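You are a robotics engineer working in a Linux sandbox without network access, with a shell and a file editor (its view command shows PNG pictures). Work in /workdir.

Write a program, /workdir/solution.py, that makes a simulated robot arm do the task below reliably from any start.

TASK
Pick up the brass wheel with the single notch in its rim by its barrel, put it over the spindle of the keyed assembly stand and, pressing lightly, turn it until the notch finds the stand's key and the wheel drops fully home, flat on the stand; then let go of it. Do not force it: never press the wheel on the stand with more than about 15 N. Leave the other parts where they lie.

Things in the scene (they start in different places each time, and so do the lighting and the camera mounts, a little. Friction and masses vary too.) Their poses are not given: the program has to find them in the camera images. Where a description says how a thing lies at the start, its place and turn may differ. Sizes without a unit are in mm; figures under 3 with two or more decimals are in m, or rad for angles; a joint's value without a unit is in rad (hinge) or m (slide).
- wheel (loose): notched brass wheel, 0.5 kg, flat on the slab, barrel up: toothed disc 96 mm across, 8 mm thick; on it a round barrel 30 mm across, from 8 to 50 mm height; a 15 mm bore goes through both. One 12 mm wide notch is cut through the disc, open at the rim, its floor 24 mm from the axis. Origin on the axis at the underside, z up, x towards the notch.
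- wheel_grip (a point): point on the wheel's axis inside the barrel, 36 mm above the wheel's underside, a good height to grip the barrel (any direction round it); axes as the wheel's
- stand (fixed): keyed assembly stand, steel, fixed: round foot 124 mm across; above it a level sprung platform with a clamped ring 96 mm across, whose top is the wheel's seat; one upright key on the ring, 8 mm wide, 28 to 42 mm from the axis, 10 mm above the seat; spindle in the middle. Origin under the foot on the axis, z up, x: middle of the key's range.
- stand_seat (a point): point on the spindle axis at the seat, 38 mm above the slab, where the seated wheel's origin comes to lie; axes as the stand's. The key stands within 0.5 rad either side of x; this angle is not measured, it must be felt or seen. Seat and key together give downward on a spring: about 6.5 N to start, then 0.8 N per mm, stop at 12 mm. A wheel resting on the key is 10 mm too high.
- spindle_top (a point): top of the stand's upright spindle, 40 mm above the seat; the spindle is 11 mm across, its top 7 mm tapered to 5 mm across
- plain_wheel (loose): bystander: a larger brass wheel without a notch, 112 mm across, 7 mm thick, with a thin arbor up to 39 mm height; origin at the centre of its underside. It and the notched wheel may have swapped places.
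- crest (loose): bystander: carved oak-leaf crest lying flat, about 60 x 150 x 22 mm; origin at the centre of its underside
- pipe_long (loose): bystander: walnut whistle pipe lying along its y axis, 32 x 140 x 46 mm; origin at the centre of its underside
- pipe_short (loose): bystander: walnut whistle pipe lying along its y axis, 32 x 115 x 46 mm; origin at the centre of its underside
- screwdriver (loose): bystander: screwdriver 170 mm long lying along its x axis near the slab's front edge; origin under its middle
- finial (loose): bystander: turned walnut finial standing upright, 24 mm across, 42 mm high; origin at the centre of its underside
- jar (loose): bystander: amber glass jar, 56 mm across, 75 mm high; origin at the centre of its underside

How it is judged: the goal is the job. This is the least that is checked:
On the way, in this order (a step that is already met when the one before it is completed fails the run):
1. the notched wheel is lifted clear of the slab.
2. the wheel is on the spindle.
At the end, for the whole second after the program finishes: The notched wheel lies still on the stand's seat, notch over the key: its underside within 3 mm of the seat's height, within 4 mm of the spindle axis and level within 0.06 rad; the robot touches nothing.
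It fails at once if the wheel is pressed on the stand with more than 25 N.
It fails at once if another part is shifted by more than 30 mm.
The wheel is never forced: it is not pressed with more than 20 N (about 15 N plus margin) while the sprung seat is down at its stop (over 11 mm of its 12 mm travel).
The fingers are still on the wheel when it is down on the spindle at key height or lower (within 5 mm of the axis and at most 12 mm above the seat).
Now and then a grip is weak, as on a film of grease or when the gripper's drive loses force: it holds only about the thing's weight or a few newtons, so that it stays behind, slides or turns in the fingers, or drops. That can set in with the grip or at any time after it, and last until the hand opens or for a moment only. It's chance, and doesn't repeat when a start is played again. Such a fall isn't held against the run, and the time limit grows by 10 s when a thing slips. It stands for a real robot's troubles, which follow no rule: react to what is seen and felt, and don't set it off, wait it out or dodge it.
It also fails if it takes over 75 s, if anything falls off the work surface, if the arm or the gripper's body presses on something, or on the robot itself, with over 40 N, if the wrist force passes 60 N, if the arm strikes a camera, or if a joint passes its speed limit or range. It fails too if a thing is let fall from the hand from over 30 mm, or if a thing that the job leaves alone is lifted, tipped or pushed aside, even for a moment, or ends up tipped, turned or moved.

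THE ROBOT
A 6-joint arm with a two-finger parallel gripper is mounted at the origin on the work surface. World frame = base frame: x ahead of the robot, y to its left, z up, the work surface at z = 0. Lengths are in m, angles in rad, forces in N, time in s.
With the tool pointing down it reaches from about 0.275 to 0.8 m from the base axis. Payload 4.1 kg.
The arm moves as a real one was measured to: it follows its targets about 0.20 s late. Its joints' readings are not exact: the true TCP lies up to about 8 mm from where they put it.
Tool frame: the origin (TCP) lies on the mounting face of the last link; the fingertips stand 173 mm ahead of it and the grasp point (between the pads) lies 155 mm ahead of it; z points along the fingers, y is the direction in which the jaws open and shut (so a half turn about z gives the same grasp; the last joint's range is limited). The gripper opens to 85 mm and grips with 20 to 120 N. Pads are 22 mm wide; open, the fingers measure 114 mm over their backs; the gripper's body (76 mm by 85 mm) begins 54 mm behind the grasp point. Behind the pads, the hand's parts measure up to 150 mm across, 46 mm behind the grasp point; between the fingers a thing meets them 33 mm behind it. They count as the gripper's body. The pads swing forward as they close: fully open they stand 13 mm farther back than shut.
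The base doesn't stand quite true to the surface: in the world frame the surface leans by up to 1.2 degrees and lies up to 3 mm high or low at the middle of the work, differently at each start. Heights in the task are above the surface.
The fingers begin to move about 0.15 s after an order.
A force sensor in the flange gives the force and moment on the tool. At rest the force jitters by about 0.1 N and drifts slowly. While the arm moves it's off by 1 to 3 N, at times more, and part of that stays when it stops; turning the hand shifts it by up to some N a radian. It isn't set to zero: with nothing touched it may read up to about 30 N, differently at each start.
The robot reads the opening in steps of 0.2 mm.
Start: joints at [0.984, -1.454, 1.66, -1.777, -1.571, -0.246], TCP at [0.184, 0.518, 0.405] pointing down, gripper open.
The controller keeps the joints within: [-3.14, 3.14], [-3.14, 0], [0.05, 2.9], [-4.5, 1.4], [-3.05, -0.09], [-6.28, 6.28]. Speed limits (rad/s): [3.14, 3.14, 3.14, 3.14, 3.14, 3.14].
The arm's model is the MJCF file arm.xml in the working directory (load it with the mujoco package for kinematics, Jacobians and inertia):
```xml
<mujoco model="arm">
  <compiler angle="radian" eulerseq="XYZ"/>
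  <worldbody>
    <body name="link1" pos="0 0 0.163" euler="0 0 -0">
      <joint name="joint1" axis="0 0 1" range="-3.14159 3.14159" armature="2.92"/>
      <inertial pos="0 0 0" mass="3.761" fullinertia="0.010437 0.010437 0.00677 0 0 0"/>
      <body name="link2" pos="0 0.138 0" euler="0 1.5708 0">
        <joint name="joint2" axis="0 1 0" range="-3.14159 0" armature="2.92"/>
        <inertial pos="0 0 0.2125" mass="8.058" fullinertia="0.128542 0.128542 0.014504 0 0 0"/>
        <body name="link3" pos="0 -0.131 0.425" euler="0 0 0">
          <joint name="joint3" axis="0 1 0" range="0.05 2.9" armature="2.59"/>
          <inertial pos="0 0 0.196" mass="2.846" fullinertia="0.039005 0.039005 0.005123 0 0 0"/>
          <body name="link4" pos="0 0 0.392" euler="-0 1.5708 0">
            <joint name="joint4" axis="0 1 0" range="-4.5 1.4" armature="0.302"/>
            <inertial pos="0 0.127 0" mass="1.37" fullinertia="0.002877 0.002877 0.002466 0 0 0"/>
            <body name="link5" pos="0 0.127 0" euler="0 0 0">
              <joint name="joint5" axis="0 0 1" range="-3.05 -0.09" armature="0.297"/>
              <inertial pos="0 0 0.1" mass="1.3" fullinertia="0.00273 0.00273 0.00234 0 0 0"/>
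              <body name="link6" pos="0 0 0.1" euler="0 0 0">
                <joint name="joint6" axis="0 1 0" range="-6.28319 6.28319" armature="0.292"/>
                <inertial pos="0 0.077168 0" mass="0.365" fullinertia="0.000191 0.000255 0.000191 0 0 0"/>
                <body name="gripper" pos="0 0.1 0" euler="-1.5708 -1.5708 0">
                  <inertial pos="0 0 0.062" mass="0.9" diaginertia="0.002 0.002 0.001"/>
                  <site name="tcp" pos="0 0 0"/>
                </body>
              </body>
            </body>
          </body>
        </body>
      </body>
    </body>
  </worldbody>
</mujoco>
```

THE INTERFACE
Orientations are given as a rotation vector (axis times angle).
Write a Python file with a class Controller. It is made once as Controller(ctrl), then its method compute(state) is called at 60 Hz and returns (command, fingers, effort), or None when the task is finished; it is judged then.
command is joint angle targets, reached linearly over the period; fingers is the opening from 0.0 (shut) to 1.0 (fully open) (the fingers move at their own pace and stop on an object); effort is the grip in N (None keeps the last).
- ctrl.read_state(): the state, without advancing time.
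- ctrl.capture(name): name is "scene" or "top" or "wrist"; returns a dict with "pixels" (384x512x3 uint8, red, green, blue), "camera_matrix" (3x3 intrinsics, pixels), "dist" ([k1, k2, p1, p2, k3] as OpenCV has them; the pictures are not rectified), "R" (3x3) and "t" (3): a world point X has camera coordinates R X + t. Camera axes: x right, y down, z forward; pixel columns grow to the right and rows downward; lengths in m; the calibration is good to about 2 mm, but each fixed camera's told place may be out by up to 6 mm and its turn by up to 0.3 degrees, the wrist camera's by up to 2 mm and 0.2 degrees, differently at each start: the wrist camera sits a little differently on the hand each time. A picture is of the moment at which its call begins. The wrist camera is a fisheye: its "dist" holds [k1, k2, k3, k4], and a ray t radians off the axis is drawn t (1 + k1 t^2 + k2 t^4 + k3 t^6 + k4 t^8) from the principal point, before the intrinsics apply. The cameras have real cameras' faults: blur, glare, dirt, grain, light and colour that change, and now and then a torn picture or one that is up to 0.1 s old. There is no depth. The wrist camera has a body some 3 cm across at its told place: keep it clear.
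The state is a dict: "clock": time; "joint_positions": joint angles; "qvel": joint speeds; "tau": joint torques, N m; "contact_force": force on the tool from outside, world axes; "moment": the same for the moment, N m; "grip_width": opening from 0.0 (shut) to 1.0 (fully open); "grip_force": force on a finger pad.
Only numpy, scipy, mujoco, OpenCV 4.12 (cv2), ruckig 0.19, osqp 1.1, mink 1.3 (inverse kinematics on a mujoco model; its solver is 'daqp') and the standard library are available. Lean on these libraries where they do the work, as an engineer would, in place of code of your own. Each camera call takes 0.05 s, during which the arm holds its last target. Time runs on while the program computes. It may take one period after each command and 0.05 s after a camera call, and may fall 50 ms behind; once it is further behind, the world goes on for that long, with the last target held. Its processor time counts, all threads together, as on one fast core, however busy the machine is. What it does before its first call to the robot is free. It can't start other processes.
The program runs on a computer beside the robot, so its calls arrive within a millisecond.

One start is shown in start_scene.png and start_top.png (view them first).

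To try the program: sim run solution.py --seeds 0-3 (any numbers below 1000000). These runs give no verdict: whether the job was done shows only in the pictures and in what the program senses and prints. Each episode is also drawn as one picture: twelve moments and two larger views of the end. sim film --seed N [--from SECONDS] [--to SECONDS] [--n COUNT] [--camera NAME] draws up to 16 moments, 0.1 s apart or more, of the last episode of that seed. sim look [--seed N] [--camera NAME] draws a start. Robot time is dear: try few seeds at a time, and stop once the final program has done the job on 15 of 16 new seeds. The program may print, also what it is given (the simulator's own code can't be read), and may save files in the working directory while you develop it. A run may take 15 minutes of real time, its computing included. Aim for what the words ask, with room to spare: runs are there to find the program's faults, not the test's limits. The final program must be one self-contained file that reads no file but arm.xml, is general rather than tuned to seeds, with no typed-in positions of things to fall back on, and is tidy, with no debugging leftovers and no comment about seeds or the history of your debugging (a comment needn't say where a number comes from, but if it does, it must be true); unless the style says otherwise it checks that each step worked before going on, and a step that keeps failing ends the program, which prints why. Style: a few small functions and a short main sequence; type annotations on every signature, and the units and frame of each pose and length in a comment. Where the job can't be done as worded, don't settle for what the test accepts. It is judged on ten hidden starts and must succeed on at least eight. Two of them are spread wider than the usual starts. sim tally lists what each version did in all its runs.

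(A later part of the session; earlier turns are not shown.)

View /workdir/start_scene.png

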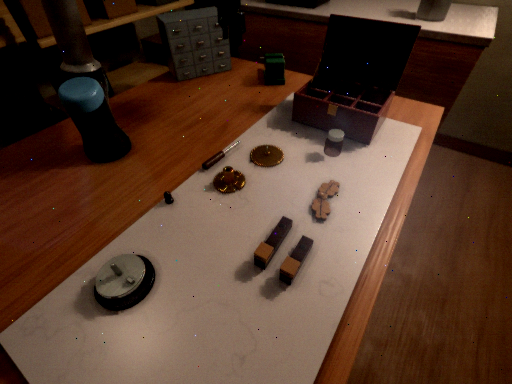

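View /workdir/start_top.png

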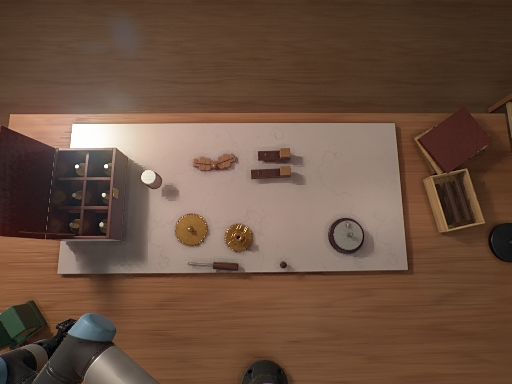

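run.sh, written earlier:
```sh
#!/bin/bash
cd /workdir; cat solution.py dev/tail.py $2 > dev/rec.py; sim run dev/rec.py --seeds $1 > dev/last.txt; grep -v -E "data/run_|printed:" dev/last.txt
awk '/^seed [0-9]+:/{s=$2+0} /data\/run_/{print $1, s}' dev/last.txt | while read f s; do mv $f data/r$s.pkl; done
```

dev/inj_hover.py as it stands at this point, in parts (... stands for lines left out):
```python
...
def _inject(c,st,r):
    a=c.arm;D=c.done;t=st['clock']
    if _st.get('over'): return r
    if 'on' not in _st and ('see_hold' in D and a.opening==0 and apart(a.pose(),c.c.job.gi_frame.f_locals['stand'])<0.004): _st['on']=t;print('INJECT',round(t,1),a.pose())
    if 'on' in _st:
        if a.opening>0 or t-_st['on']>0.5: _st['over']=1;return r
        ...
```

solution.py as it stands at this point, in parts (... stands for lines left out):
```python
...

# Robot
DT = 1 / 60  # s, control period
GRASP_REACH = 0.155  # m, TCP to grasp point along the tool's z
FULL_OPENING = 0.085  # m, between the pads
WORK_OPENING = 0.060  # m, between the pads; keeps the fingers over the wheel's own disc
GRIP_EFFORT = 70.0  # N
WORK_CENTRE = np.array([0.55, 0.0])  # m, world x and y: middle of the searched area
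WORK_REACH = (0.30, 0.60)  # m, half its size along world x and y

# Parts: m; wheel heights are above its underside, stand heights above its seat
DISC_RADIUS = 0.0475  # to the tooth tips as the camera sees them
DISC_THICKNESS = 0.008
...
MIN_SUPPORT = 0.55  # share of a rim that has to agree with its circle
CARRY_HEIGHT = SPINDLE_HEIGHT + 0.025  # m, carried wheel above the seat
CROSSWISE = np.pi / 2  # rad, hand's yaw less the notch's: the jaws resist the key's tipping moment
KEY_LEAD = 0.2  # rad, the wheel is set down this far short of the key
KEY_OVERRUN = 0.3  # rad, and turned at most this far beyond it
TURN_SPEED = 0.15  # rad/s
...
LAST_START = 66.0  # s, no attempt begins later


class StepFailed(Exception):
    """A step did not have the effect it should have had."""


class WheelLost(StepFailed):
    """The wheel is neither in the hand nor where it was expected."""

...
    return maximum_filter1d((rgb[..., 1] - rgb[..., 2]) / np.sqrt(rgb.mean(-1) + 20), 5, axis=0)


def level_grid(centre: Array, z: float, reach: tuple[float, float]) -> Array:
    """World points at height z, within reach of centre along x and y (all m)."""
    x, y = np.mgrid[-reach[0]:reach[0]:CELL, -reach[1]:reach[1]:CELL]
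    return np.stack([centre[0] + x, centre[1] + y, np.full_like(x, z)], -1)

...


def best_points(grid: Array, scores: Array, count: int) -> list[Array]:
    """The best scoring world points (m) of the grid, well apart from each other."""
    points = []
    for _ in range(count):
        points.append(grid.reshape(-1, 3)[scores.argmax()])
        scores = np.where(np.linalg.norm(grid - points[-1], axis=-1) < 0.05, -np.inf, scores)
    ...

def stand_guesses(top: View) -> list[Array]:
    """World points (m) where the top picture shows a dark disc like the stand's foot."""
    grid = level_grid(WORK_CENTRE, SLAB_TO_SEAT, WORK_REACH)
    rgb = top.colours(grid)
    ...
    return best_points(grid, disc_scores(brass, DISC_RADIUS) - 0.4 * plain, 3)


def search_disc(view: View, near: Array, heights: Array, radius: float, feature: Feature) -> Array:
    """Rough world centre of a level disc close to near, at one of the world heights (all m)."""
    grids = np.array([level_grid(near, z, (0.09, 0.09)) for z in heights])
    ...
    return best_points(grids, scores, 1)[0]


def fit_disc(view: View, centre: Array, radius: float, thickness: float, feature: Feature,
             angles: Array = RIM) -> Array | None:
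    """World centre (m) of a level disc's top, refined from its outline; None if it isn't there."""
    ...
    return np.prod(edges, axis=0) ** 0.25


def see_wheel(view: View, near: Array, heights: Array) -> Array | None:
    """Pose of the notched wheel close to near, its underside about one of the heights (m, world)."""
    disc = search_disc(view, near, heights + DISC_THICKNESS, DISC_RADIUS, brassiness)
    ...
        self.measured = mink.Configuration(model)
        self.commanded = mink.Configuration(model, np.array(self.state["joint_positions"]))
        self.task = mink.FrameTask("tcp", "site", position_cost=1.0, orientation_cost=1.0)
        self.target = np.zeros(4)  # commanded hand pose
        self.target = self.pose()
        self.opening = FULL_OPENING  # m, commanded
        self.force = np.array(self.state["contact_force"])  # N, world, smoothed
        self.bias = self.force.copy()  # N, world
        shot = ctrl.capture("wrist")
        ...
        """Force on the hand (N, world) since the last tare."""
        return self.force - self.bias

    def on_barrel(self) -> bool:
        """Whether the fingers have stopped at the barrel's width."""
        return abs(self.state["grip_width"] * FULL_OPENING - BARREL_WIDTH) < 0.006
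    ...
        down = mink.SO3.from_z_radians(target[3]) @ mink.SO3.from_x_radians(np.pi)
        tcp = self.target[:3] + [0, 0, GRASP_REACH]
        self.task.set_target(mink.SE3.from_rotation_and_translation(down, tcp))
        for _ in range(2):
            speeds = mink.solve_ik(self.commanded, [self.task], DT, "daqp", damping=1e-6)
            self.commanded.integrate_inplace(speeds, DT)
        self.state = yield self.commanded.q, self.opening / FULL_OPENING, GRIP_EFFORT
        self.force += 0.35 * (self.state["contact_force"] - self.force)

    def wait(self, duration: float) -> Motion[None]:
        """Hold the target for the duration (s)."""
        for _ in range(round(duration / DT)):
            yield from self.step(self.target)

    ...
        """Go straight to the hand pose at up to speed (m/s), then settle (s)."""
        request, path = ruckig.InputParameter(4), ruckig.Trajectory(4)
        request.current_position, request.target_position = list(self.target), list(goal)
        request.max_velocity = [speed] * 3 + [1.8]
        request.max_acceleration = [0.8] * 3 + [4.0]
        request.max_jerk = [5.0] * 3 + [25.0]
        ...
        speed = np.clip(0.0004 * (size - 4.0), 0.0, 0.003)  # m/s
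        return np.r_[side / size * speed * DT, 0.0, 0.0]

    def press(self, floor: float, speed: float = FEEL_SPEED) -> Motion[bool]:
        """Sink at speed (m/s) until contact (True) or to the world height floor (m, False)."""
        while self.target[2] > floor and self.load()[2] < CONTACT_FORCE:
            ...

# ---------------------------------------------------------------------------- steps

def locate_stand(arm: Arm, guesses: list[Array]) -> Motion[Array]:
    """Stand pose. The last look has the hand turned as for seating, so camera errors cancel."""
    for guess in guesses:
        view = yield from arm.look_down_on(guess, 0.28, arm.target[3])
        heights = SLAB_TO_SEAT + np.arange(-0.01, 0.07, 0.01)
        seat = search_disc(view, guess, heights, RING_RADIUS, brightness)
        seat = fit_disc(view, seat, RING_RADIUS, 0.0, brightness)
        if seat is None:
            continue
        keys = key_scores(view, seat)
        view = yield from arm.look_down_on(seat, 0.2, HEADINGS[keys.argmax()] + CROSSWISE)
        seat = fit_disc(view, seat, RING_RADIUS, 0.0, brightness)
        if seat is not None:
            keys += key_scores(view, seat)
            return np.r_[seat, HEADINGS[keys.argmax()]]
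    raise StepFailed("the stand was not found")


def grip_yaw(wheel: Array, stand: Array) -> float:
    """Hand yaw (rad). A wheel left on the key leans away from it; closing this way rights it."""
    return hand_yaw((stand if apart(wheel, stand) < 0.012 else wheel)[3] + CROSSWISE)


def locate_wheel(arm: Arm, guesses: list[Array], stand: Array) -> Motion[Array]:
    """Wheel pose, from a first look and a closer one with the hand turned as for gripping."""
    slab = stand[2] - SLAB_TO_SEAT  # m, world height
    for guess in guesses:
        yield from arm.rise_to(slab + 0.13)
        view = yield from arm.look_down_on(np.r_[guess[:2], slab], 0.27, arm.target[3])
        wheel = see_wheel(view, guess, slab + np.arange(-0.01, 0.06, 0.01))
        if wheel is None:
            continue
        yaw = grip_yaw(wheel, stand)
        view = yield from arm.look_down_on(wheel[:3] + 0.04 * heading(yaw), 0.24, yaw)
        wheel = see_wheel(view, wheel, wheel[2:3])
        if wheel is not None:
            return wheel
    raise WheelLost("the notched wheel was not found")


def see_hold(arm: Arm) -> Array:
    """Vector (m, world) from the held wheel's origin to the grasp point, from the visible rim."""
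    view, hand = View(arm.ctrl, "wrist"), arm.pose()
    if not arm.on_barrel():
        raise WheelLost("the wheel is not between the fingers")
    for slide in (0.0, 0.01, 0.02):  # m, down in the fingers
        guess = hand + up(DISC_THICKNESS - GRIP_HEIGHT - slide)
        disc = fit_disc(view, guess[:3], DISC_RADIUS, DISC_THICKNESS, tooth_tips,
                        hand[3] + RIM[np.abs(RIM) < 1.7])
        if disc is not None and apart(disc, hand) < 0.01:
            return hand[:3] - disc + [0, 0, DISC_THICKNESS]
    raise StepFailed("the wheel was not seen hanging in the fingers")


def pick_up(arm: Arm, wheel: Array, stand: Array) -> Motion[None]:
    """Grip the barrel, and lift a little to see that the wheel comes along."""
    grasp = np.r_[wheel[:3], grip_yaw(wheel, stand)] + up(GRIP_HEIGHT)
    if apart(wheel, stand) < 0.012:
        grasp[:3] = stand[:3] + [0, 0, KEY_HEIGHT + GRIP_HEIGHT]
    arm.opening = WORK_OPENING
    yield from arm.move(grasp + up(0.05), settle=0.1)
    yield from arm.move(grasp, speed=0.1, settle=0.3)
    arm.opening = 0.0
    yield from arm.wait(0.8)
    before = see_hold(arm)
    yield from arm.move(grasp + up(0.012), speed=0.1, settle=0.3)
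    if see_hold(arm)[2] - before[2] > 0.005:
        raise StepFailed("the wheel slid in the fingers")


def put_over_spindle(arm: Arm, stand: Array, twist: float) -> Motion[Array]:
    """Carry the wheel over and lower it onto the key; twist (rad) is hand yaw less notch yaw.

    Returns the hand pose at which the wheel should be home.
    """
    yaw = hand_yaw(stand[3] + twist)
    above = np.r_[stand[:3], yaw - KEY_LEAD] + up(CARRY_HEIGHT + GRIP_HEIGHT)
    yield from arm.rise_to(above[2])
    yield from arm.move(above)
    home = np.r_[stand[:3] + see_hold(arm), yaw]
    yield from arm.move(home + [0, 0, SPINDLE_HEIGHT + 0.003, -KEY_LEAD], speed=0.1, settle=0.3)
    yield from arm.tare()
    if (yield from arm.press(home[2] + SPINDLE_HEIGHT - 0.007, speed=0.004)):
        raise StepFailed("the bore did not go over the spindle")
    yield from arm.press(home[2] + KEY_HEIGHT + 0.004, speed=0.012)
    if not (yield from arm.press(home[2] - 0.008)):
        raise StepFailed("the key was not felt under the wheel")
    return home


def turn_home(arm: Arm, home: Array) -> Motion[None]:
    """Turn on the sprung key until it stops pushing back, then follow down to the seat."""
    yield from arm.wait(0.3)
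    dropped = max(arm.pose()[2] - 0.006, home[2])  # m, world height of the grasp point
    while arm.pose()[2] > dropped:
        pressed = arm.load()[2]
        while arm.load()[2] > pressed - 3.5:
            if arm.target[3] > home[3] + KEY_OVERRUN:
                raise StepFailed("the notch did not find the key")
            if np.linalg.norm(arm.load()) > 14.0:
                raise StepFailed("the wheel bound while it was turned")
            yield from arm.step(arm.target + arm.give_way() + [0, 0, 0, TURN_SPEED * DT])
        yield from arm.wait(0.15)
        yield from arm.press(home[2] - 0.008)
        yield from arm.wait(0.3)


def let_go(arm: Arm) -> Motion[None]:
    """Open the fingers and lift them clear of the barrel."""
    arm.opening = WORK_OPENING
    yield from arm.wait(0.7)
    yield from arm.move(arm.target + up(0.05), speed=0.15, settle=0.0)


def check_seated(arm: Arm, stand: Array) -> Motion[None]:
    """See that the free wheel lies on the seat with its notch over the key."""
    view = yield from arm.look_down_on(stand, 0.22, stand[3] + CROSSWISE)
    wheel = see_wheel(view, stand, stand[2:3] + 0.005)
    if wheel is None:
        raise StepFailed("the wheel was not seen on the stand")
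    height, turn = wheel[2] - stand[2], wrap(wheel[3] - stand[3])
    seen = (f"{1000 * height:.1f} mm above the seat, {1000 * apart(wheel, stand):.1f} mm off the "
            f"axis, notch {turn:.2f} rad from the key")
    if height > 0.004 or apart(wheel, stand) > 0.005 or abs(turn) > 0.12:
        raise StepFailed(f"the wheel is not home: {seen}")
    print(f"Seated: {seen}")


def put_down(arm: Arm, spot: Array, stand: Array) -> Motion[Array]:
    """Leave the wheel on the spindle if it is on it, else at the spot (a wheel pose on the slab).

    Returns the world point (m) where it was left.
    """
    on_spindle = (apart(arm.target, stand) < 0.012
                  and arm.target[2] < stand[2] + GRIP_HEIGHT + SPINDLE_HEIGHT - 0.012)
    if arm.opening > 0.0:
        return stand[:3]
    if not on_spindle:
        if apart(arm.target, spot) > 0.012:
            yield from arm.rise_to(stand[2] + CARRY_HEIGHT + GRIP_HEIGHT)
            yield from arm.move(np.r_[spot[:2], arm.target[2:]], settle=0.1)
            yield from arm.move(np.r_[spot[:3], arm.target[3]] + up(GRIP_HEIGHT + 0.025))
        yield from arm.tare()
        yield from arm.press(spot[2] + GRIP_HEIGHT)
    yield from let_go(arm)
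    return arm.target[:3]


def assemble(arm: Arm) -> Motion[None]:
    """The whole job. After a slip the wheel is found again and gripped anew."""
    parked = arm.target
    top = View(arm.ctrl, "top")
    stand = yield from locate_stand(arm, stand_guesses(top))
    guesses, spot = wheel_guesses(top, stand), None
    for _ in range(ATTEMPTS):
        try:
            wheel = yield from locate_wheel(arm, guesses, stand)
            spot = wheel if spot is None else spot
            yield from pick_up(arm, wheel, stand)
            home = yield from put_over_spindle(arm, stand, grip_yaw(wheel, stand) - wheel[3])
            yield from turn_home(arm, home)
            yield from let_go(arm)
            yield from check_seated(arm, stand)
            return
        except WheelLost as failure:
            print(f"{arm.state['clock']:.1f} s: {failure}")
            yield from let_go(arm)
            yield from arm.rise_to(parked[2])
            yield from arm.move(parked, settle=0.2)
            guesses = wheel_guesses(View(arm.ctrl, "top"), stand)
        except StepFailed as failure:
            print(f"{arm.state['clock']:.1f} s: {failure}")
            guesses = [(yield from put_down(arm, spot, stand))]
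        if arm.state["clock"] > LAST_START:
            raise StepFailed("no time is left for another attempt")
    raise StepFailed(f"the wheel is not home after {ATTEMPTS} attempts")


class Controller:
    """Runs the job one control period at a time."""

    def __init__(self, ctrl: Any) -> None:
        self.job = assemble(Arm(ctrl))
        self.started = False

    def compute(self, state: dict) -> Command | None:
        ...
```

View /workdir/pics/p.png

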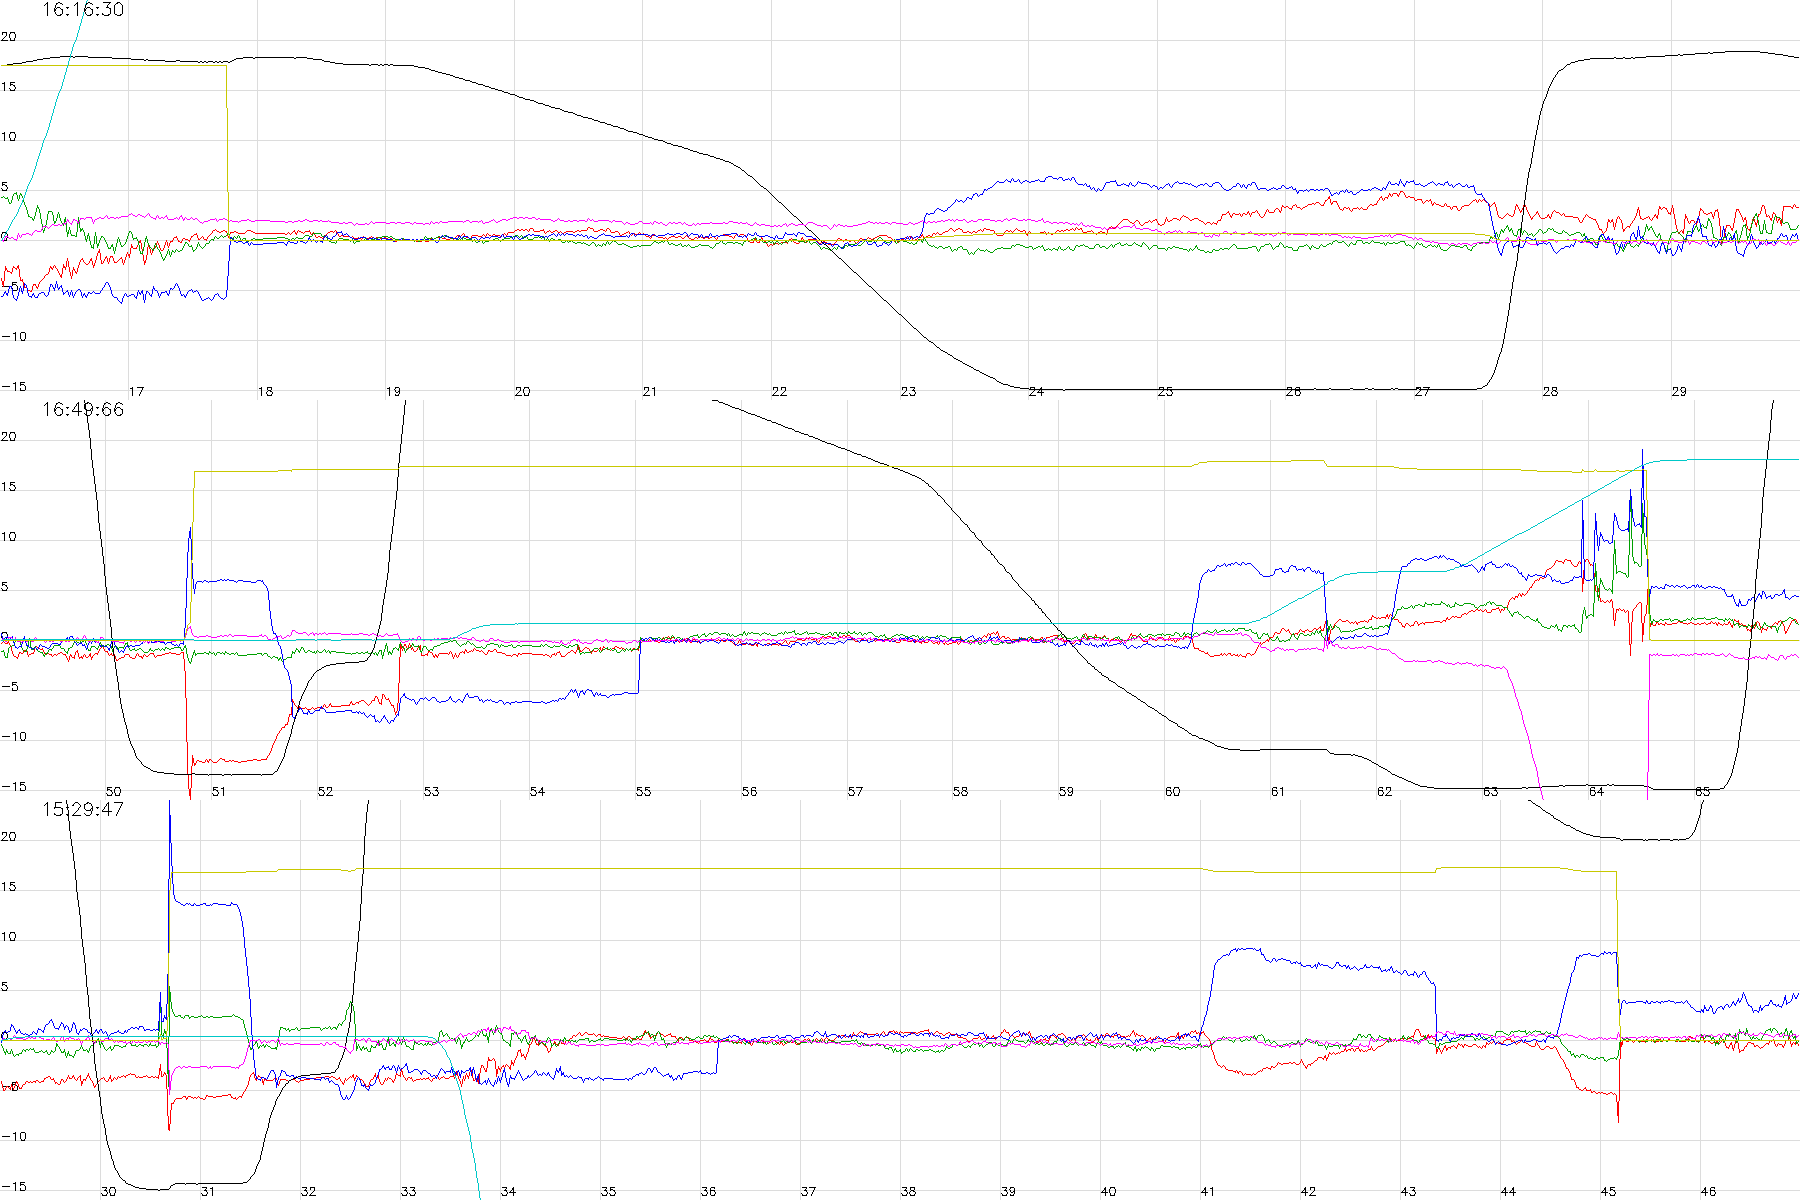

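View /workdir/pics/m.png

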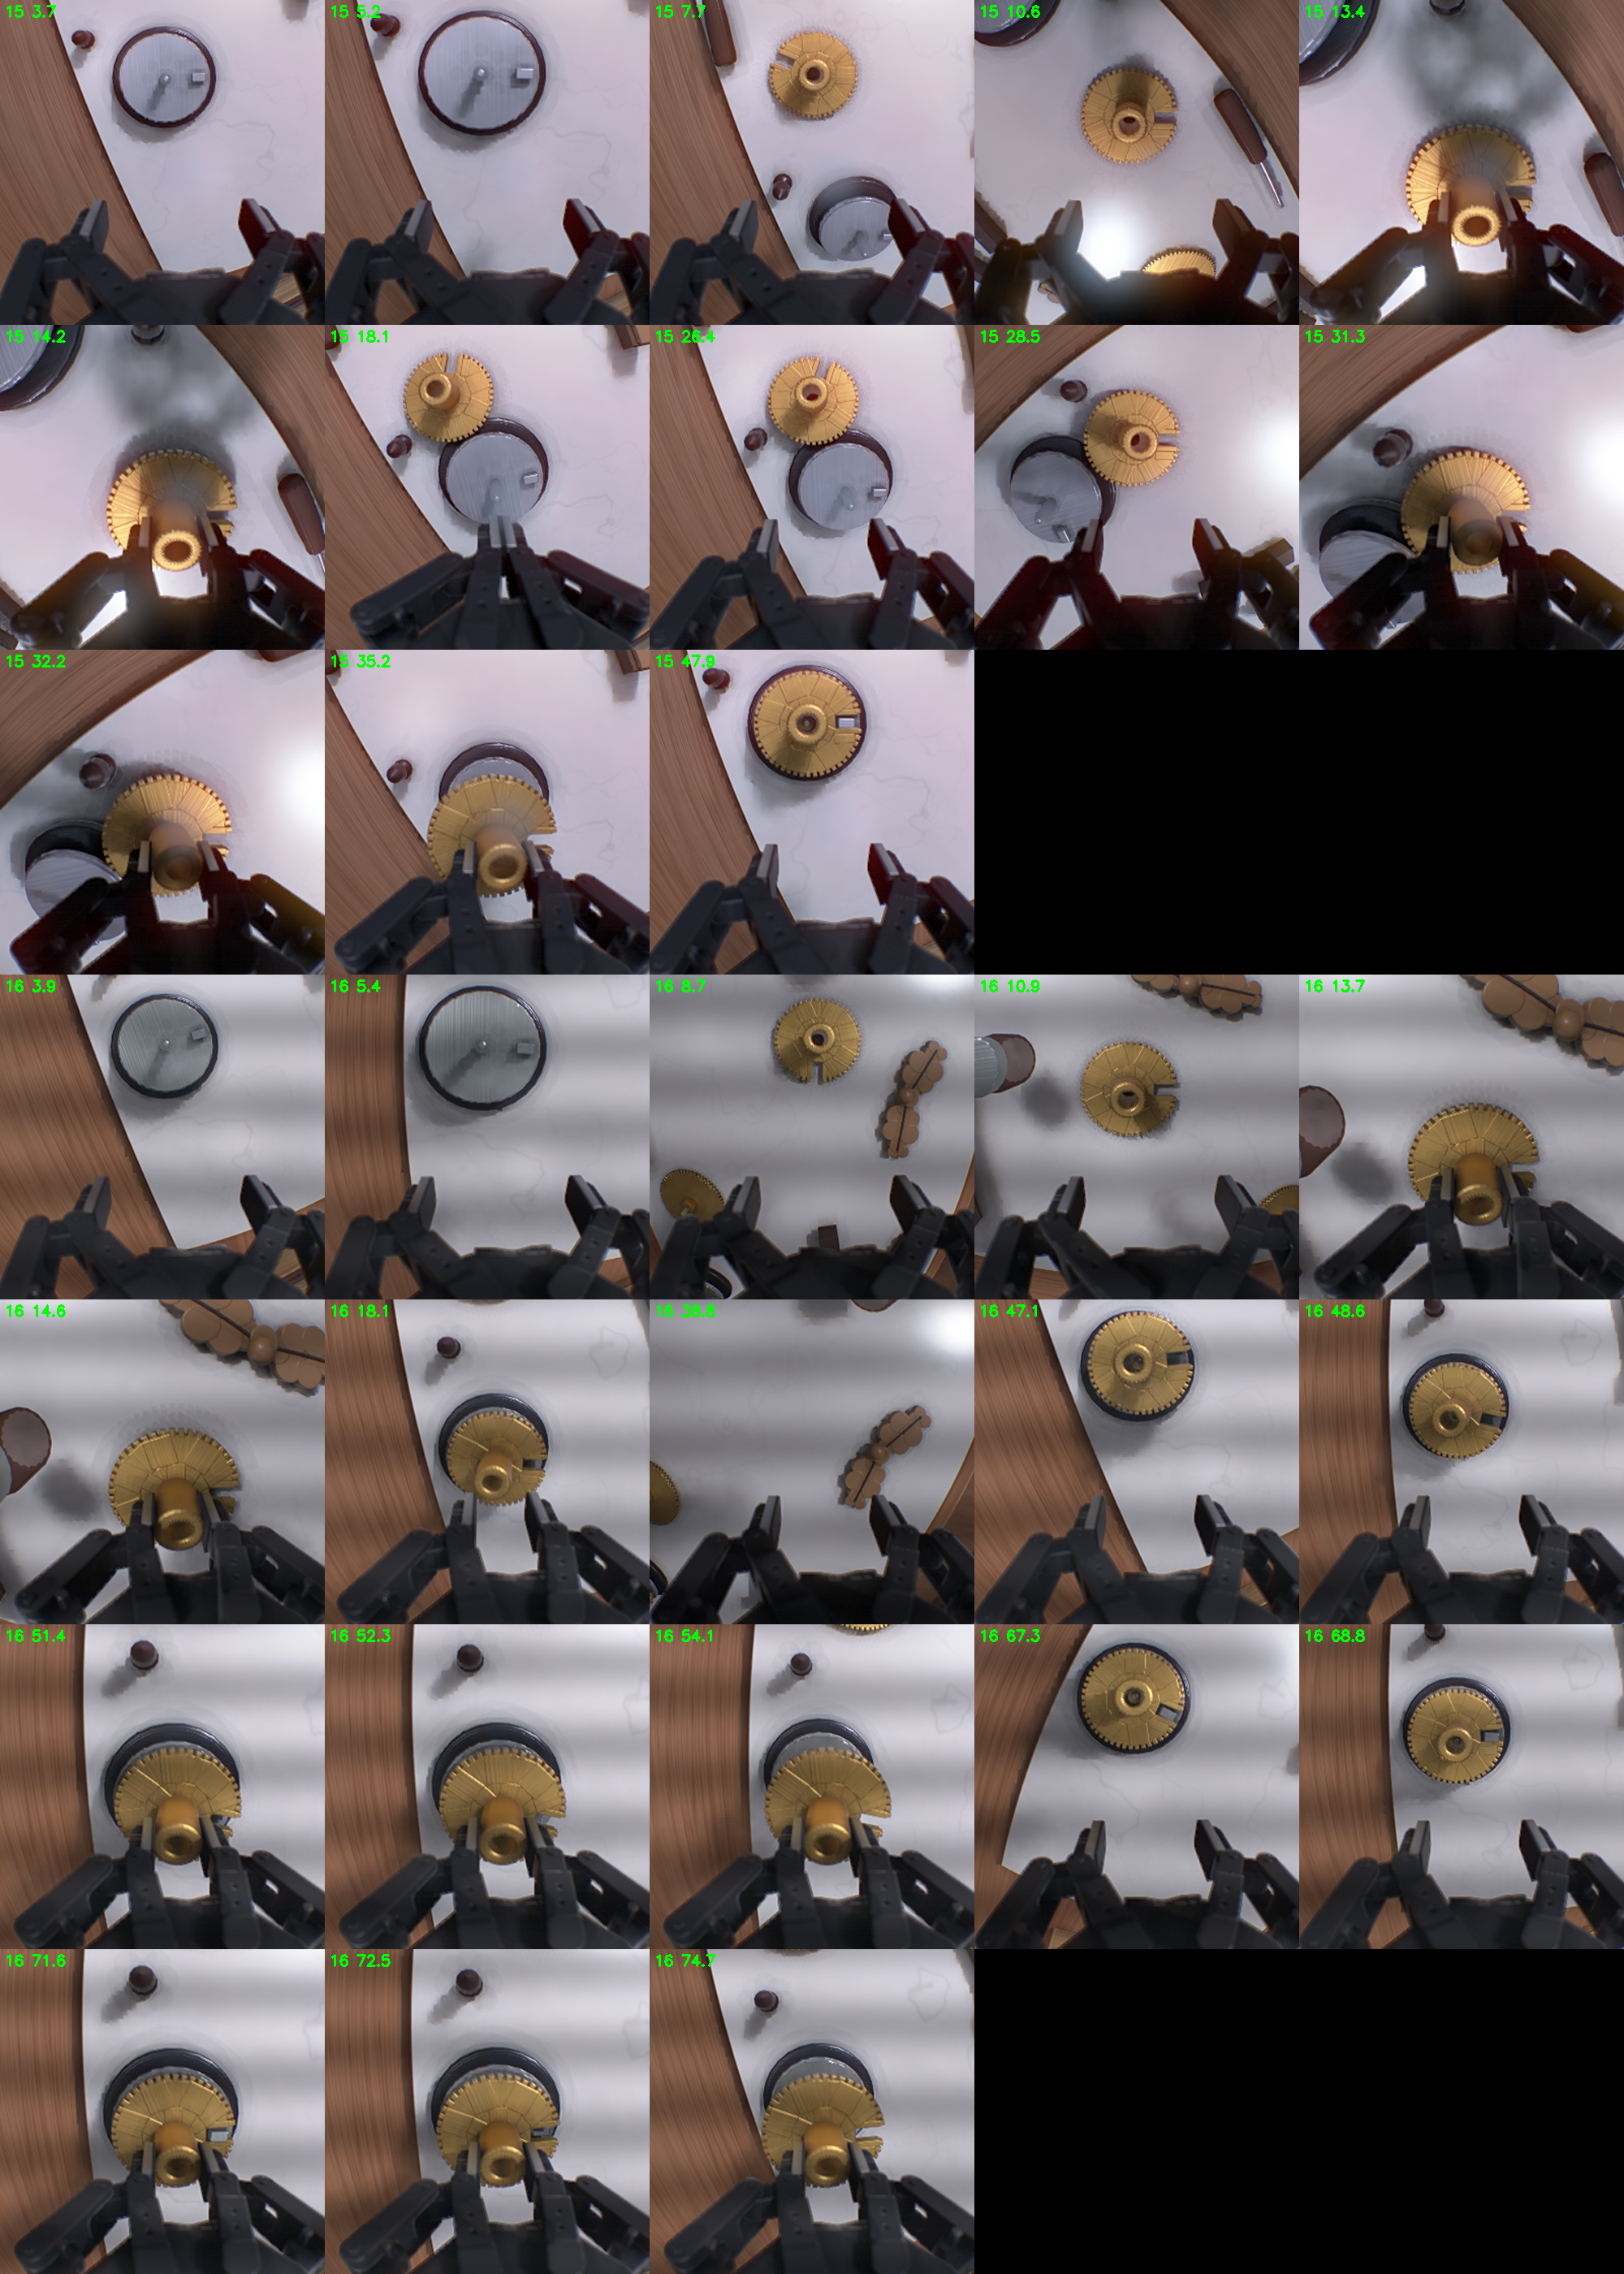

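```bash
cd /workdir; python - <<'E'
s=open('solution.py').read()
def rep(a,b):
    global s
    assert s.count(a)==1,(a,s.count(a));s=s.replace(a,b)
def between(a,b,new):
    global s
    i=s.index(a);j=s.index(b,i);s=s[:i]+new+s[j:]
between("WORK_CENTRE =","\n# Parts",'''WORK_CENTRE = np.array([0.55, 0.0])  # m, world x and y: middle of the searched area
WORK_SPREAD = (0.30, 0.55)  # m, half its size along world x and y
ARM_REACH = 0.8  # m, from the base axis
''')
between("KEY_LEAD =","\n\nclass StepFailed",'''ON_AXIS = 0.012  # m, anything this close to the spindle's axis is over the spindle
KEY_LEAD = 0.3  # rad, the wheel is set down this far short of the key
KEY_OVERRUN = 0.35  # rad, and turned at most this far beyond it
TURN_SPEED = 0.15  # rad/s
FEEL_SPEED = 0.007  # m/s, towards the sprung seat
CREEP_SPEED = 0.004  # m/s, towards something rigid
CONTACT_FORCE = 5.0  # N
BINDING_FORCE = 13.0  # N
BINDING_TORQUE = 0.2  # N m, about world z
ATTEMPTS = 6
LAST_START = 60.0  # s, no attempt begins later
''')
between("class WheelLost","\n\n# ----",'''class NotHome(StepFailed):
    """A step failed with the wheel on the spindle, where it is safe to let go of it."""
''')
rep('''def level_grid(centre: Array, z: float, reach: tuple[float, float]) -> Array:
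    """World points at height z, within reach of centre along x and y (all m)."""
    x, y = np.mgrid[-reach[0]:reach[0]:CELL, -reach[1]:reach[1]:CELL]''','''def level_grid(centre: Array, z: float, spread: tuple[float, float]) -> Array:
    """World points at height z, within spread of centre along x and y (all m)."""
    x, y = np.mgrid[-spread[0]:spread[0]:CELL, -spread[1]:spread[1]:CELL]''')
s=s.replace("WORK_REACH","WORK_SPREAD")
rep('''    """The best scoring world points (m) of the grid, well apart from each other."""
    points = []
''','''    """The best scoring world points (m) of the grid that the arm reaches, well apart."""
    scores = np.where(np.linalg.norm(grid[..., :2], axis=-1) > ARM_REACH, -np.inf, scores)
    points = []
''')
between("def search_disc","def fit_disc",'''def search_discs(view: View, near: Array, within: float, heights: Array, radius: float,
                 feature: Feature) -> list[Array]:
    """Rough world centres of the two likeliest level discs around near, at the heights (all m)."""
    grids = np.array([level_grid(near, z, (within + radius, within + radius)) for z in heights])
    scores = np.array([disc_scores(feature(view.colours(grid)), radius) for grid in grids])
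    scores[np.linalg.norm(grids[..., :2] - near[:2], axis=-1) > within] = -np.inf
    return best_points(grids, scores, 2)


''')
between("def see_wheel","# ------",'''def see_notch(view: View, disc: Array) -> float | None:
    """Heading (rad) of the gap in the brass around the disc top's world centre (m), if any."""
    along, across = np.arange(30, 43, 2) / 1000, np.arange(-11, 12) / 1000
    brass = brassiness(spokes(view, disc, along, across)).mean(1)
    gap = np.abs(across) < 0.0065
    contrast = gaussian_filter(brass[:, ~gap].mean(1) - brass[:, gap].mean(1), 1, mode="wrap")
    return HEADINGS[contrast.argmax()] if contrast.max() > 0.3 * abs(np.median(brass)) else None


def see_wheel(view: View, near: Array, heights: Array) -> Array | None:
    """Pose of the notched wheel, looked for around near at the world heights (m); or None."""
    for guess in search_discs(view, near, 0.1, heights + DISC_THICKNESS, DISC_RADIUS, brassiness):
        disc = fit_disc(view, guess, DISC_RADIUS, DISC_THICKNESS, tooth_tips)
        if disc is not None and (notch := see_notch(view, disc)) is not None:
            return np.r_[disc, notch] - up(DISC_THICKNESS)
    return None


''')
rep('''        self.target = np.zeros(4)  # commanded hand pose
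''','''        per_solve = {model.joint(i).name: JOINT_SPEED / IK_SOLVES for i in range(model.njnt)}
        self.limits = [mink.ConfigurationLimit(model), mink.VelocityLimit(model, per_solve)]
        self.target = np.zeros(4)  # commanded hand pose
''')
rep("GRASP_REACH = 0.155","IK_SOLVES = 2  # per period\nJOINT_SPEED = 2.8  # rad/s, the most that is commanded\nGRASP_REACH = 0.155")
rep('''        self.force = np.array(self.state["contact_force"])  # N''','''        self.holding = False  # while True, losing the barrel raises StepFailed
        self.force = np.array(self.state["contact_force"])  # N''')
between("    def on_barrel","    def step","")
rep("for _ in range(2):\n            speeds = mink.solve_ik(self.commanded, [self.task], DT, \"daqp\", damping=1e-6)","for _ in range(IK_SOLVES):\n            speeds = mink.solve_ik(self.commanded, [self.task], DT, \"daqp\", damping=1e-6,\n                                   limits=self.limits)")
rep('''(self.state["contact_force"] - self.force)
''','''(self.state["contact_force"] - self.force)
        if self.holding and abs(self.state["grip_width"] * FULL_OPENING - BARREL_WIDTH) > 0.007:
            self.holding = False
            raise StepFailed("the barrel is not between the fingers")
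''')
rep("[speed] * 3 + [1.8]","[speed] * 3 + [1.6]")
rep("def press(self, floor: float, speed: float = FEEL_SPEED)","def press(self, floor: float, speed: float)")
between("def locate_stand","class Controller",'''def locate_stand(arm: Arm, guesses: list[Array]) -> Motion[Array]:
    """Stand pose. The last look has the hand turned as for seating, so camera errors cancel."""
    heights = SLAB_TO_SEAT + np.arange(-0.01, 0.07, 0.01)  # m, world: the slab's is not known
    for guess in 2 * guesses:
        view = yield from arm.look_down_on(guess, 0.28, arm.target[3])
        seat = search_discs(view, guess, 0.05, heights, RING_RADIUS, brightness)[0]
        seat = fit_disc(view, seat, RING_RADIUS, 0.0, brightness)
        if seat is None:
            continue
        keys = key_scores(view, seat)
        view = yield from arm.look_down_on(seat, 0.2, HEADINGS[keys.argmax()] + CROSSWISE)
        seat = fit_disc(view, seat, RING_RADIUS, 0.0, brightness)
        if seat is not None:
            keys += key_scores(view, seat)
            return np.r_[seat, HEADINGS[keys.argmax()]]
    raise StepFailed("the stand was not found")


def grasp_pose(wheel: Array, stand: Array) -> Array:
    """Hand pose on the barrel. A wheel left on the key leans; jaws in line with the key right it."""
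    level = stand + up(KEY_HEIGHT) if apart(wheel, stand) < ON_AXIS else wheel
    return np.r_[level[:3], hand_yaw(level[3] + CROSSWISE)] + up(GRIP_HEIGHT)


def locate_wheel(arm: Arm, guesses: list[Array], stand: Array) -> Motion[Array | None]:
    """Wheel pose, from a first look and one with the hand turned as for gripping; or None."""
    slab = stand[2] - SLAB_TO_SEAT  # m, world height
    for guess in guesses:
        yield from arm.rise_to(slab + 0.13)
        view = yield from arm.look_down_on(np.r_[guess[:2], slab], 0.27, arm.target[3])
        wheel = see_wheel(view, guess, slab + np.arange(-0.01, 0.06, 0.01))
        if wheel is None:
            continue
        yaw = grasp_pose(wheel, stand)[3]
        view = yield from arm.look_down_on(wheel[:3] + 0.04 * heading(yaw), 0.24, yaw)
        wheel = see_wheel(view, wheel, wheel[2:3])
        if wheel is not None:
            return wheel
    return None


def see_hold(arm: Arm) -> Array:
    """Vector (m, world) from the held wheel's origin to the grasp point, from the visible rim."""
    view, hand = View(arm.ctrl, "wrist"), arm.pose()
    for slide in (0.0, 0.01, 0.02):  # m, down in the fingers
        guess = hand + up(DISC_THICKNESS - GRIP_HEIGHT - slide)
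        disc = fit_disc(view, guess[:3], DISC_RADIUS, DISC_THICKNESS, tooth_tips,
                        hand[3] + RIM[np.abs(RIM) < 1.7])
        if disc is not None and apart(disc, hand) < 0.01:
            return hand[:3] - disc + [0, 0, DISC_THICKNESS]
    raise StepFailed("the wheel was not seen hanging in the fingers")


def pick_up(arm: Arm, grasp: Array) -> Motion[None]:
    """Grip the barrel at the hand pose, and lift a little to see that the wheel comes along."""
    arm.opening = WORK_OPENING
    yield from arm.move(grasp + up(0.05), settle=0.1)
    yield from arm.move(grasp, speed=0.1, settle=0.3)
    arm.opening = 0.0
    yield from arm.wait(0.8)
    arm.holding = True
    before = see_hold(arm)
    yield from arm.move(grasp + up(0.012), speed=0.1, settle=0.3)
    if see_hold(arm)[2] - before[2] > 0.005:
        raise StepFailed("the wheel slid in the fingers")


def put_over_spindle(arm: Arm, stand: Array, twist: float) -> Motion[Array]:
    """Carry the wheel over and lower it onto the key; twist (rad) is hand yaw less notch yaw.

    Returns the hand pose at which the wheel should be home.
    """
    yaw = hand_yaw(stand[3] + twist)
    above = np.r_[stand[:3], yaw - KEY_LEAD] + up(CARRY_HEIGHT + GRIP_HEIGHT)
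    yield from arm.rise_to(above[2])
    yield from arm.move(above)
    home = np.r_[stand[:3] + see_hold(arm), yaw]
    yield from arm.move(home + [0, 0, SPINDLE_HEIGHT + 0.003, -KEY_LEAD], speed=0.1, settle=0.3)
    yield from arm.tare()
    if (yield from arm.press(home[2] + SPINDLE_HEIGHT - 0.007, CREEP_SPEED)):
        raise StepFailed("the bore did not go over the spindle")
    yield from arm.press(home[2] + KEY_HEIGHT + 0.004, 0.012)
    if not (yield from arm.press(home[2] - 0.008, FEEL_SPEED)):
        raise NotHome("the key was not felt under the wheel")
    return home


def turn_home(arm: Arm, home: Array) -> Motion[None]:
    """Turn on the sprung key until it stops pushing back, then follow down to the seat."""
    yield from arm.wait(0.3)
    dropped = max(arm.pose()[2] - 0.003, home[2] + 0.002)  # m, world height of the grasp point
    free_torque = arm.state["moment"][2]
    while arm.pose()[2] > dropped:
        pressed = max(arm.load()[2], CONTACT_FORCE)
        while True:
            yield from arm.step(arm.target + arm.give_way() + [0, 0, 0, TURN_SPEED * DT])
            if arm.target[3] > home[3] + KEY_OVERRUN:
                raise NotHome("the notch did not find the key")
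            if (abs(arm.state["moment"][2] - free_torque) > BINDING_TORQUE
                    or np.linalg.norm(arm.load()) > BINDING_FORCE):
                raise NotHome("the wheel would not turn further")
            if arm.load()[2] < 0.5 * pressed:
                break
        yield from arm.wait(0.15)
        yield from arm.press(home[2] - 0.008, FEEL_SPEED)
        yield from arm.wait(0.3)


def put_back(arm: Arm, grasps: list[Array], stand: Array) -> Motion[None]:
    """Lower a badly held wheel: in place if barely lifted, else where it was first gripped."""
    arm.holding = False
    grasp = grasps[-1]
    if np.linalg.norm((arm.target - grasp)[:3]) > 0.02:
        grasp = grasps[0]
        yield from arm.rise_to(stand[2] + CARRY_HEIGHT + GRIP_HEIGHT)
        yield from arm.move(np.r_[grasp[:2], arm.target[2], grasp[3]], settle=0.1)
        yield from arm.move(grasp + up(0.025))
    yield from arm.tare()
    yield from arm.press(grasp[2], FEEL_SPEED)


def let_go(arm: Arm) -> Motion[None]:
    """Open the fingers and lift them clear of the barrel."""
    arm.holding, arm.opening = False, WORK_OPENING
    yield from arm.wait(0.7)
    yield from arm.move(arm.target + up(0.05), speed=0.15, settle=0.0)


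def is_seated(arm: Arm, stand: Array) -> Motion[bool]:
    """Whether the free wheel lies on the seat; leaning on the key, its middle is 6 mm higher."""
    view = yield from arm.look_down_on(stand, 0.22, stand[3] + CROSSWISE)
    wheel = see_wheel(view, stand, stand[2:3] + 0.005)
    if wheel is None:
        return False
    height, offset = wheel[2] - stand[2], apart(wheel, stand)
    report(arm, f"the wheel is seen {1000 * height:.1f} mm above the seat, {1000 * offset:.1f} mm "
                f"off the axis, its notch {wrap(wheel[3] - stand[3]):.2f} rad from the key")
    return height < 0.0038 and offset < 0.005


def report(arm: Arm, message: str) -> None:
    """Print the message with the time."""
    print(f"{arm.state['clock']:.1f} s: {message}")


def fit_wheel(arm: Arm, wheel: Array, stand: Array, grasps: list[Array]) -> Motion[None]:
    """One try at seating the wheel; adds its hand pose to grasps and ends with the hand empty."""
    grasps.append(grasp_pose(wheel, stand))
    try:
        yield from pick_up(arm, grasps[-1])
        home = yield from put_over_spindle(arm, stand, twist=grasps[-1][3] - wheel[3])
        yield from turn_home(arm, home)
    except StepFailed as failure:
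        report(arm, str(failure))
        if arm.holding and not isinstance(failure, NotHome):
            yield from put_back(arm, grasps, stand)
    yield from let_go(arm)


def assemble(arm: Arm) -> Motion[None]:
    """The whole job. After a slip the wheel is found again and gripped anew."""
    parked = arm.target  # hand pose that leaves the top camera a free view
    top = View(arm.ctrl, "top")
    stand = yield from locate_stand(arm, stand_guesses(top))
    guesses, grasps = wheel_guesses(top, stand), []
    for _ in range(ATTEMPTS):
        if arm.state["clock"] > LAST_START:
            raise StepFailed("no time is left for another attempt")
        wheel = yield from locate_wheel(arm, guesses, stand)
        if wheel is None:
            report(arm, "the notched wheel was not found")
            yield from arm.rise_to(parked[2])
            yield from arm.move(parked, settle=0.2)
            guesses = wheel_guesses(View(arm.ctrl, "top"), stand)
            continue
        yield from fit_wheel(arm, wheel, stand, grasps)
        guesses = [arm.target]
        if apart(arm.target, stand) < ON_AXIS and (yield from is_seated(arm, stand)):
            report(arm, "done: the wheel is home")
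            return
    raise StepFailed(f"the wheel is not home after {ATTEMPTS} attempts")


''')
open('solution.py','w').write(s)
E
sed -i "s/'put_down')/'put_back')/" dev/tail.py
mk(){ cat > dev/inj_$1.py <<E
_st={}
def _inject(c,st,r):
    a=c.arm;D=c.done;t=st['clock']
    if _st.get('over'): return r
    if 'on' not in _st and ($2): _st['on']=t;print('INJECT',round(t,1),a.pose())
    if 'on' in _st:
        if a.opening>0 or t-_st['on']>$3: _st['over']=1;return r
        return r[0],$4/85,r[2]
    return r
E
}
mk key "'put_over_spindle' in D and t>D['put_over_spindle']+0.2" 99 36
mk hover "'see_hold' in D and a.opening==0 and apart(a.pose(),c.c.job.gi_frame.f_locals['stand'])<0.004" 0.25 33
dev/run.sh 16 dev/inj_hover.py; dev/run.sh 17-18 dev/inj_key.py; dev/run.sh 19-20 dev/inj_carry.py
```

```text
seed 16: ran (53.8 s, 0.7 s of it while the program computed)
  peaks (forces smoothed over 0.04 s; joint_speed as a share of its limit): {'wrist_N': 12.5, 'joint_speed': 0.55}
      5.3 locate_stand [ 0.4474 -0.192   0.0698  0.0184] z 0.1485 yaw 1.599 [1.3 0.3 0.3] 0
      10.8 locate_wheel [ 0.66    0.2629  0.0258 -1.5516] z 0.1427 yaw -0.000 [-4.6  2.7  0.3] 0
      13.6 see_hold [ 0.0009 -0.0001  0.0363] z 0.0620 yaw 0.019 [-4.   2.4  2.6] 71
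      14.5 see_hold [ 0.0008 -0.      0.0359] z 0.0729 yaw 0.019 [-5.3  3.  -6. ] 70
    INJECT 17.7 [ 0.4488 -0.1888  0.1704  1.2791]
      18.1 see_hold [-0.0025 -0.003   0.076 ] z 0.1708 yaw 1.289 [ 0.2  0.  -0.3] 0
    18.2 s: the barrel is not between the fingers
    20.9 s: the wheel is seen 5.6 mm above the seat, 2.2 mm off the axis, its notch -0.35 rad from the key
      23.5 locate_wheel [ 0.4499 -0.1917  0.0754 -0.3516] z 0.1926 yaw 1.589 [ 2.2 -0.3 -0. ] 0
      26.3 see_hold [ 0.0001 -0.0032  0.0389] z 0.1160 yaw 1.589 [2.  0.9 1.4] 17
      27.2 see_hold [-0.     -0.0036  0.0469] z 0.1274 yaw 1.589 [ 0.9  0.1 -1.4] 17
    27.2 s: the wheel slid in the fingers
      29.2 put_back None z 0.1172 yaw 1.589 [0.7 0.2 4.1] 17
    32.0 s: the wheel is seen 5.5 mm above the seat, 2.3 mm off the axis, its notch -0.49 rad from the key
      34.5 locate_wheel [ 0.4499 -0.1902  0.0764 -0.5016] z 0.1925 yaw 1.589 [0.6 0.1 1.3] 0
      37.4 see_hold [-0.0024 -0.002   0.0425] z 0.1157 yaw 1.589 [-8.6  0.2  7. ] 68
      38.2 see_hold [-0.0022 -0.002   0.0424] z 0.1269 yaw 1.589 [-4.1 -0.6 -5.8] 68
      40.3 see_hold [-0.0021 -0.0025  0.0431] z 0.1704 yaw 1.809 [ 2.   1.  -4.4] 69
      46.7 put_over_spindle [ 0.4453 -0.1945  0.1129  2.1092] z 0.1196 yaw 1.809 [-1.1  0.6  5.6] 71
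      49.6 turn_home None z 0.1145 yaw 2.034 [4.1 2.8 8.7] 68
    52.4 s: the wheel is seen 1.9 mm above the seat, 1.4 mm off the axis, its notch -0.04 rad from the key
    52.4 s: done: the wheel is home
seed 16 drawn, picture: /workdir/pics/film_38_16.png
1 run
seed 17: ran (53.28 s, 0.62 s of it while the program computed)
  peaks (forces smoothed over 0.04 s; joint_speed as a share of its limit): {'wrist_N': 13.82, 'joint_speed': 0.47}
      5.7 locate_stand [ 0.5968 -0.3698  0.0617 -0.4116] z 0.1415 yaw 1.159 [-0.1  0.1  0.5] 0
      11.8 locate_wheel [0.5178 0.2324 0.0289 1.3184] z 0.1465 yaw 2.879 [-2.3 -4.1  0.2] 0
      14.6 see_hold [ 0.0005 -0.0005  0.0358] z 0.0653 yaw 2.889 [-2.3 -3.9  5.2] 69
      15.5 see_hold [ 0.0007 -0.0003  0.0354] z 0.0762 yaw 2.889 [-2.  -3.4 -5.2] 69
      19.4 see_hold [-0.0008 -0.0005  0.0358] z 0.1620 yaw 0.859 [ 1.   0.8 -4.8] 69
      25.8 put_over_spindle [ 0.596  -0.3703  0.0975  1.1592] z 0.1048 yaw 0.859 [-0.6  0.5  5.2] 70
    INJECT 26.0 [ 0.5961 -0.3703  0.1041  0.8593]
    28.8 s: the wheel would not turn further
    31.6 s: the wheel is seen 5.4 mm above the seat, 2.2 mm off the axis, its notch -0.29 rad from the key
      34.1 locate_wheel [ 0.5992 -0.3707  0.0655 -0.7016] z 0.1846 yaw 1.159 [-0.4 -0.6  5. ] 0
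      36.9 see_hold [-0.0026  0.0003  0.0435] z 0.1078 yaw 1.159 [-11.8   4.6  12.2] 68
      37.8 see_hold [-0.0024  0.0003  0.0435] z 0.1184 yaw 1.159 [-5.6  1.3 -1.3] 69
      39.5 see_hold [-0.0026  0.0006  0.0449] z 0.1621 yaw 1.149 [-0.4  0.1 -0.2] 70
      46.0 put_over_spindle [ 0.5942 -0.3692  0.1066  1.4492] z 0.1122 yaw 1.149 [-1.   0.4  5.4] 71
      49.1 turn_home None z 0.1062 yaw 1.387 [-1.5  1.1  7.3] 69
    51.8 s: the wheel is seen 0.8 mm above the seat, 0.8 mm off the axis, its notch -0.02 rad from the key
    51.8 s: done: the wheel is home
seed 18: ran (53.23 s, 0.68 s of it while the program computed)
  peaks (forces smoothed over 0.04 s; joint_speed as a share of its limit): {'wrist_N': 17.46, 'joint_speed': 0.55}
      5.7 locate_stand [ 0.4668 -0.3048  0.063   0.1284] z 0.1427 yaw 1.709 [-0.3 -2.3  0.2] 0
      11.8 locate_wheel [ 0.542   0.2898  0.0268 -1.8016] z 0.1430 yaw -0.240 [4.3 1.  0.2] 0
      14.7 see_hold [ 0.0006 -0.0001  0.0347] z 0.0632 yaw -0.231 [4.2 0.9 3.5] 70
      15.5 see_hold [0.0004 0.     0.0349] z 0.0742 yaw -0.231 [ 4.2  1.2 -5.3] 69
      19.4 see_hold [0.0002 0.0005 0.037 ] z 0.1636 yaw 1.399 [-0.1 -0.5 -4.4] 69
      25.6 put_over_spindle [ 0.4669 -0.3043  0.1001  1.6992] z 0.1088 yaw 1.399 [-1.4  0.7  5.7] 70
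    INJECT 25.8 [ 0.467  -0.3044  0.1079  1.3992]
    28.6 s: the wheel would not turn further
    31.4 s: the wheel is seen 5.7 mm above the seat, 1.8 mm off the axis, its notch -0.12 rad from the key
      33.9 locate_wheel [ 0.4687 -0.3039  0.0686 -0.0216] z 0.1860 yaw 1.699 [-0.4 -1.3  4.4] 0
      36.8 see_hold [-0.0025 -0.0016  0.0434] z 0.1093 yaw 1.698 [-14.2  -3.9  13.5] 69
      37.6 see_hold [-0.0024 -0.0012  0.0434] z 0.1199 yaw 1.699 [-10.1  -4.6  -2.6] 69
      39.6 see_hold [-0.003  -0.0012  0.0448] z 0.1636 yaw 1.549 [-0.5 -0.2 -0.7] 70
      46.0 put_over_spindle [ 0.4637 -0.306   0.1079  1.8492] z 0.1149 yaw 1.549 [-1.7 -0.3  5.2] 72
      49.1 turn_home None z 0.1076 yaw 1.762 [-0.4 -0.2  7.8] 70
    51.8 s: the wheel is seen 1.5 mm above the seat, 1.0 mm off the axis, its notch -0.03 rad from the key
    51.8 s: done: the wheel is home
seed 17 drawn, picture: /workdir/pics/film_40_17.png
seed 18 drawn, picture: /workdir/pics/film_40_18.png
2 run
seed 19: ran (28.5 s, 0.58 s of it while the program computed)
  peaks (forces smoothed over 0.04 s; joint_speed as a share of its limit): {'wrist_N': 11.3, 'joint_speed': 0.65}
      5.0 locate_stand [ 0.6144 -0.164   0.0637 -0.5616] z 0.1431 yaw 1.009 [ 0.5  0.1 -0. ] 0
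      10.8 locate_wheel [ 0.6444  0.2617  0.0283 -2.6916] z 0.1444 yaw -1.140 [ 0.1 -2.1 -0.6] 0
      13.6 see_hold [-0.0016 -0.0007  0.0377] z 0.0648 yaw -1.121 [ 0.  -2.4  4.2] 70
      14.4 see_hold [-0.0016 -0.0004  0.0384] z 0.0755 yaw -1.121 [ 0.4 -2.1 -4.6] 69
    INJECT 16.2 [ 0.6403  0.1974  0.1643 -0.8432]
    16.9 s: the barrel is not between the fingers
      21.3 locate_wheel [ 0.6162 -0.1608  0.0641 -0.7716] z 0.1782 yaw 1.009 [ 0.4  0.6 -0.6] 0
      24.1 see_hold [-0.0007 -0.0008  0.0453] z 0.1098 yaw 1.009 [-7.   3.2  6.2] 72
    24.3 s: the barrel is not between the fingers
    27.0 s: the wheel is seen -4.4 mm above the seat, 0.9 mm off the axis, its notch -0.21 rad from the key
    27.0 s: done: the wheel is home
seed 20: ran (59.25 s, 1.02 s of it while the program computed)
  peaks (forces smoothed over 0.04 s; joint_speed as a share of its limit): {'wrist_N': 8.52, 'joint_speed': 0.51}
      5.2 locate_stand [ 0.4631 -0.1528  0.0653 -0.0316] z 0.1445 yaw 1.539 [-2.  -0.7  0.8] 0
      10.3 locate_wheel [ 0.6106  0.3212  0.0208 -0.9216] z 0.1373 yaw 0.640 [ 4.4 -0.3  0.3] 0
      13.1 see_hold [0.     0.0007 0.034 ] z 0.0571 yaw 0.649 [ 3.6 -0.5  2.2] 17
      14.0 see_hold [-0.0001  0.0006  0.0449] z 0.0685 yaw 0.649 [ 3.8  0.2 -1.8] 17
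    14.0 s: the wheel slid in the fingers
      16.1 put_back None z 0.0584 yaw 0.649 [ 0.8 -0.8  4.8] 17
      20.9 locate_wheel [ 0.6115  0.3203  0.021  -0.9216] z 0.1383 yaw 0.639 [-0.2 -0.9  2.4] 0
      23.6 see_hold [-0.0001  0.0009  0.0346] z 0.0575 yaw 0.649 [ 0.8 -0.1  6.3] 70
      24.5 see_hold [-0.0001  0.0008  0.0344] z 0.0683 yaw 0.649 [ 0.2 -0.1 -2.8] 69
    INJECT 26.3 [0.5934 0.2605 0.166  0.7242]
    27.0 s: the barrel is not between the fingers
      29.9 locate_wheel None z 0.1742 yaw 1.123 [-2.9  0.2  3. ] 0
    29.9 s: the notched wheel was not found
      38.1 locate_wheel [ 0.5753  0.1337  0.0224 -0.7516] z 0.1385 yaw 0.820 [-1.2 -0.1  2.3] 0
      40.9 see_hold [-0.0008  0.0006  0.0353] z 0.0589 yaw 0.819 [-0.6  0.5  7.5] 69
      41.8 see_hold [-0.0007  0.0004  0.0349] z 0.0698 yaw 0.819 [-0.6  0.1 -2.9] 69
      44.8 see_hold [-0.0007  0.0001  0.0362] z 0.1659 yaw 1.239 [-4.   0.1 -1.7] 69
      51.2 put_over_spindle [ 0.4624 -0.1526  0.1015  1.5392] z 0.1089 yaw 1.239 [-1.3  0.1  5.7] 70
      55.0 turn_home None z 0.0986 yaw 1.497 [-3.5  0.7  7.7] 70
    57.8 s: the wheel is seen 1.3 mm above the seat, 1.3 mm off the axis, its notch -0.02 rad from the key
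    57.8 s: done: the wheel is home
seed 19 drawn, picture: /workdir/pics/film_42_19.png
seed 20 drawn, picture: /workdir/pics/film_42_20.png
2 run
```

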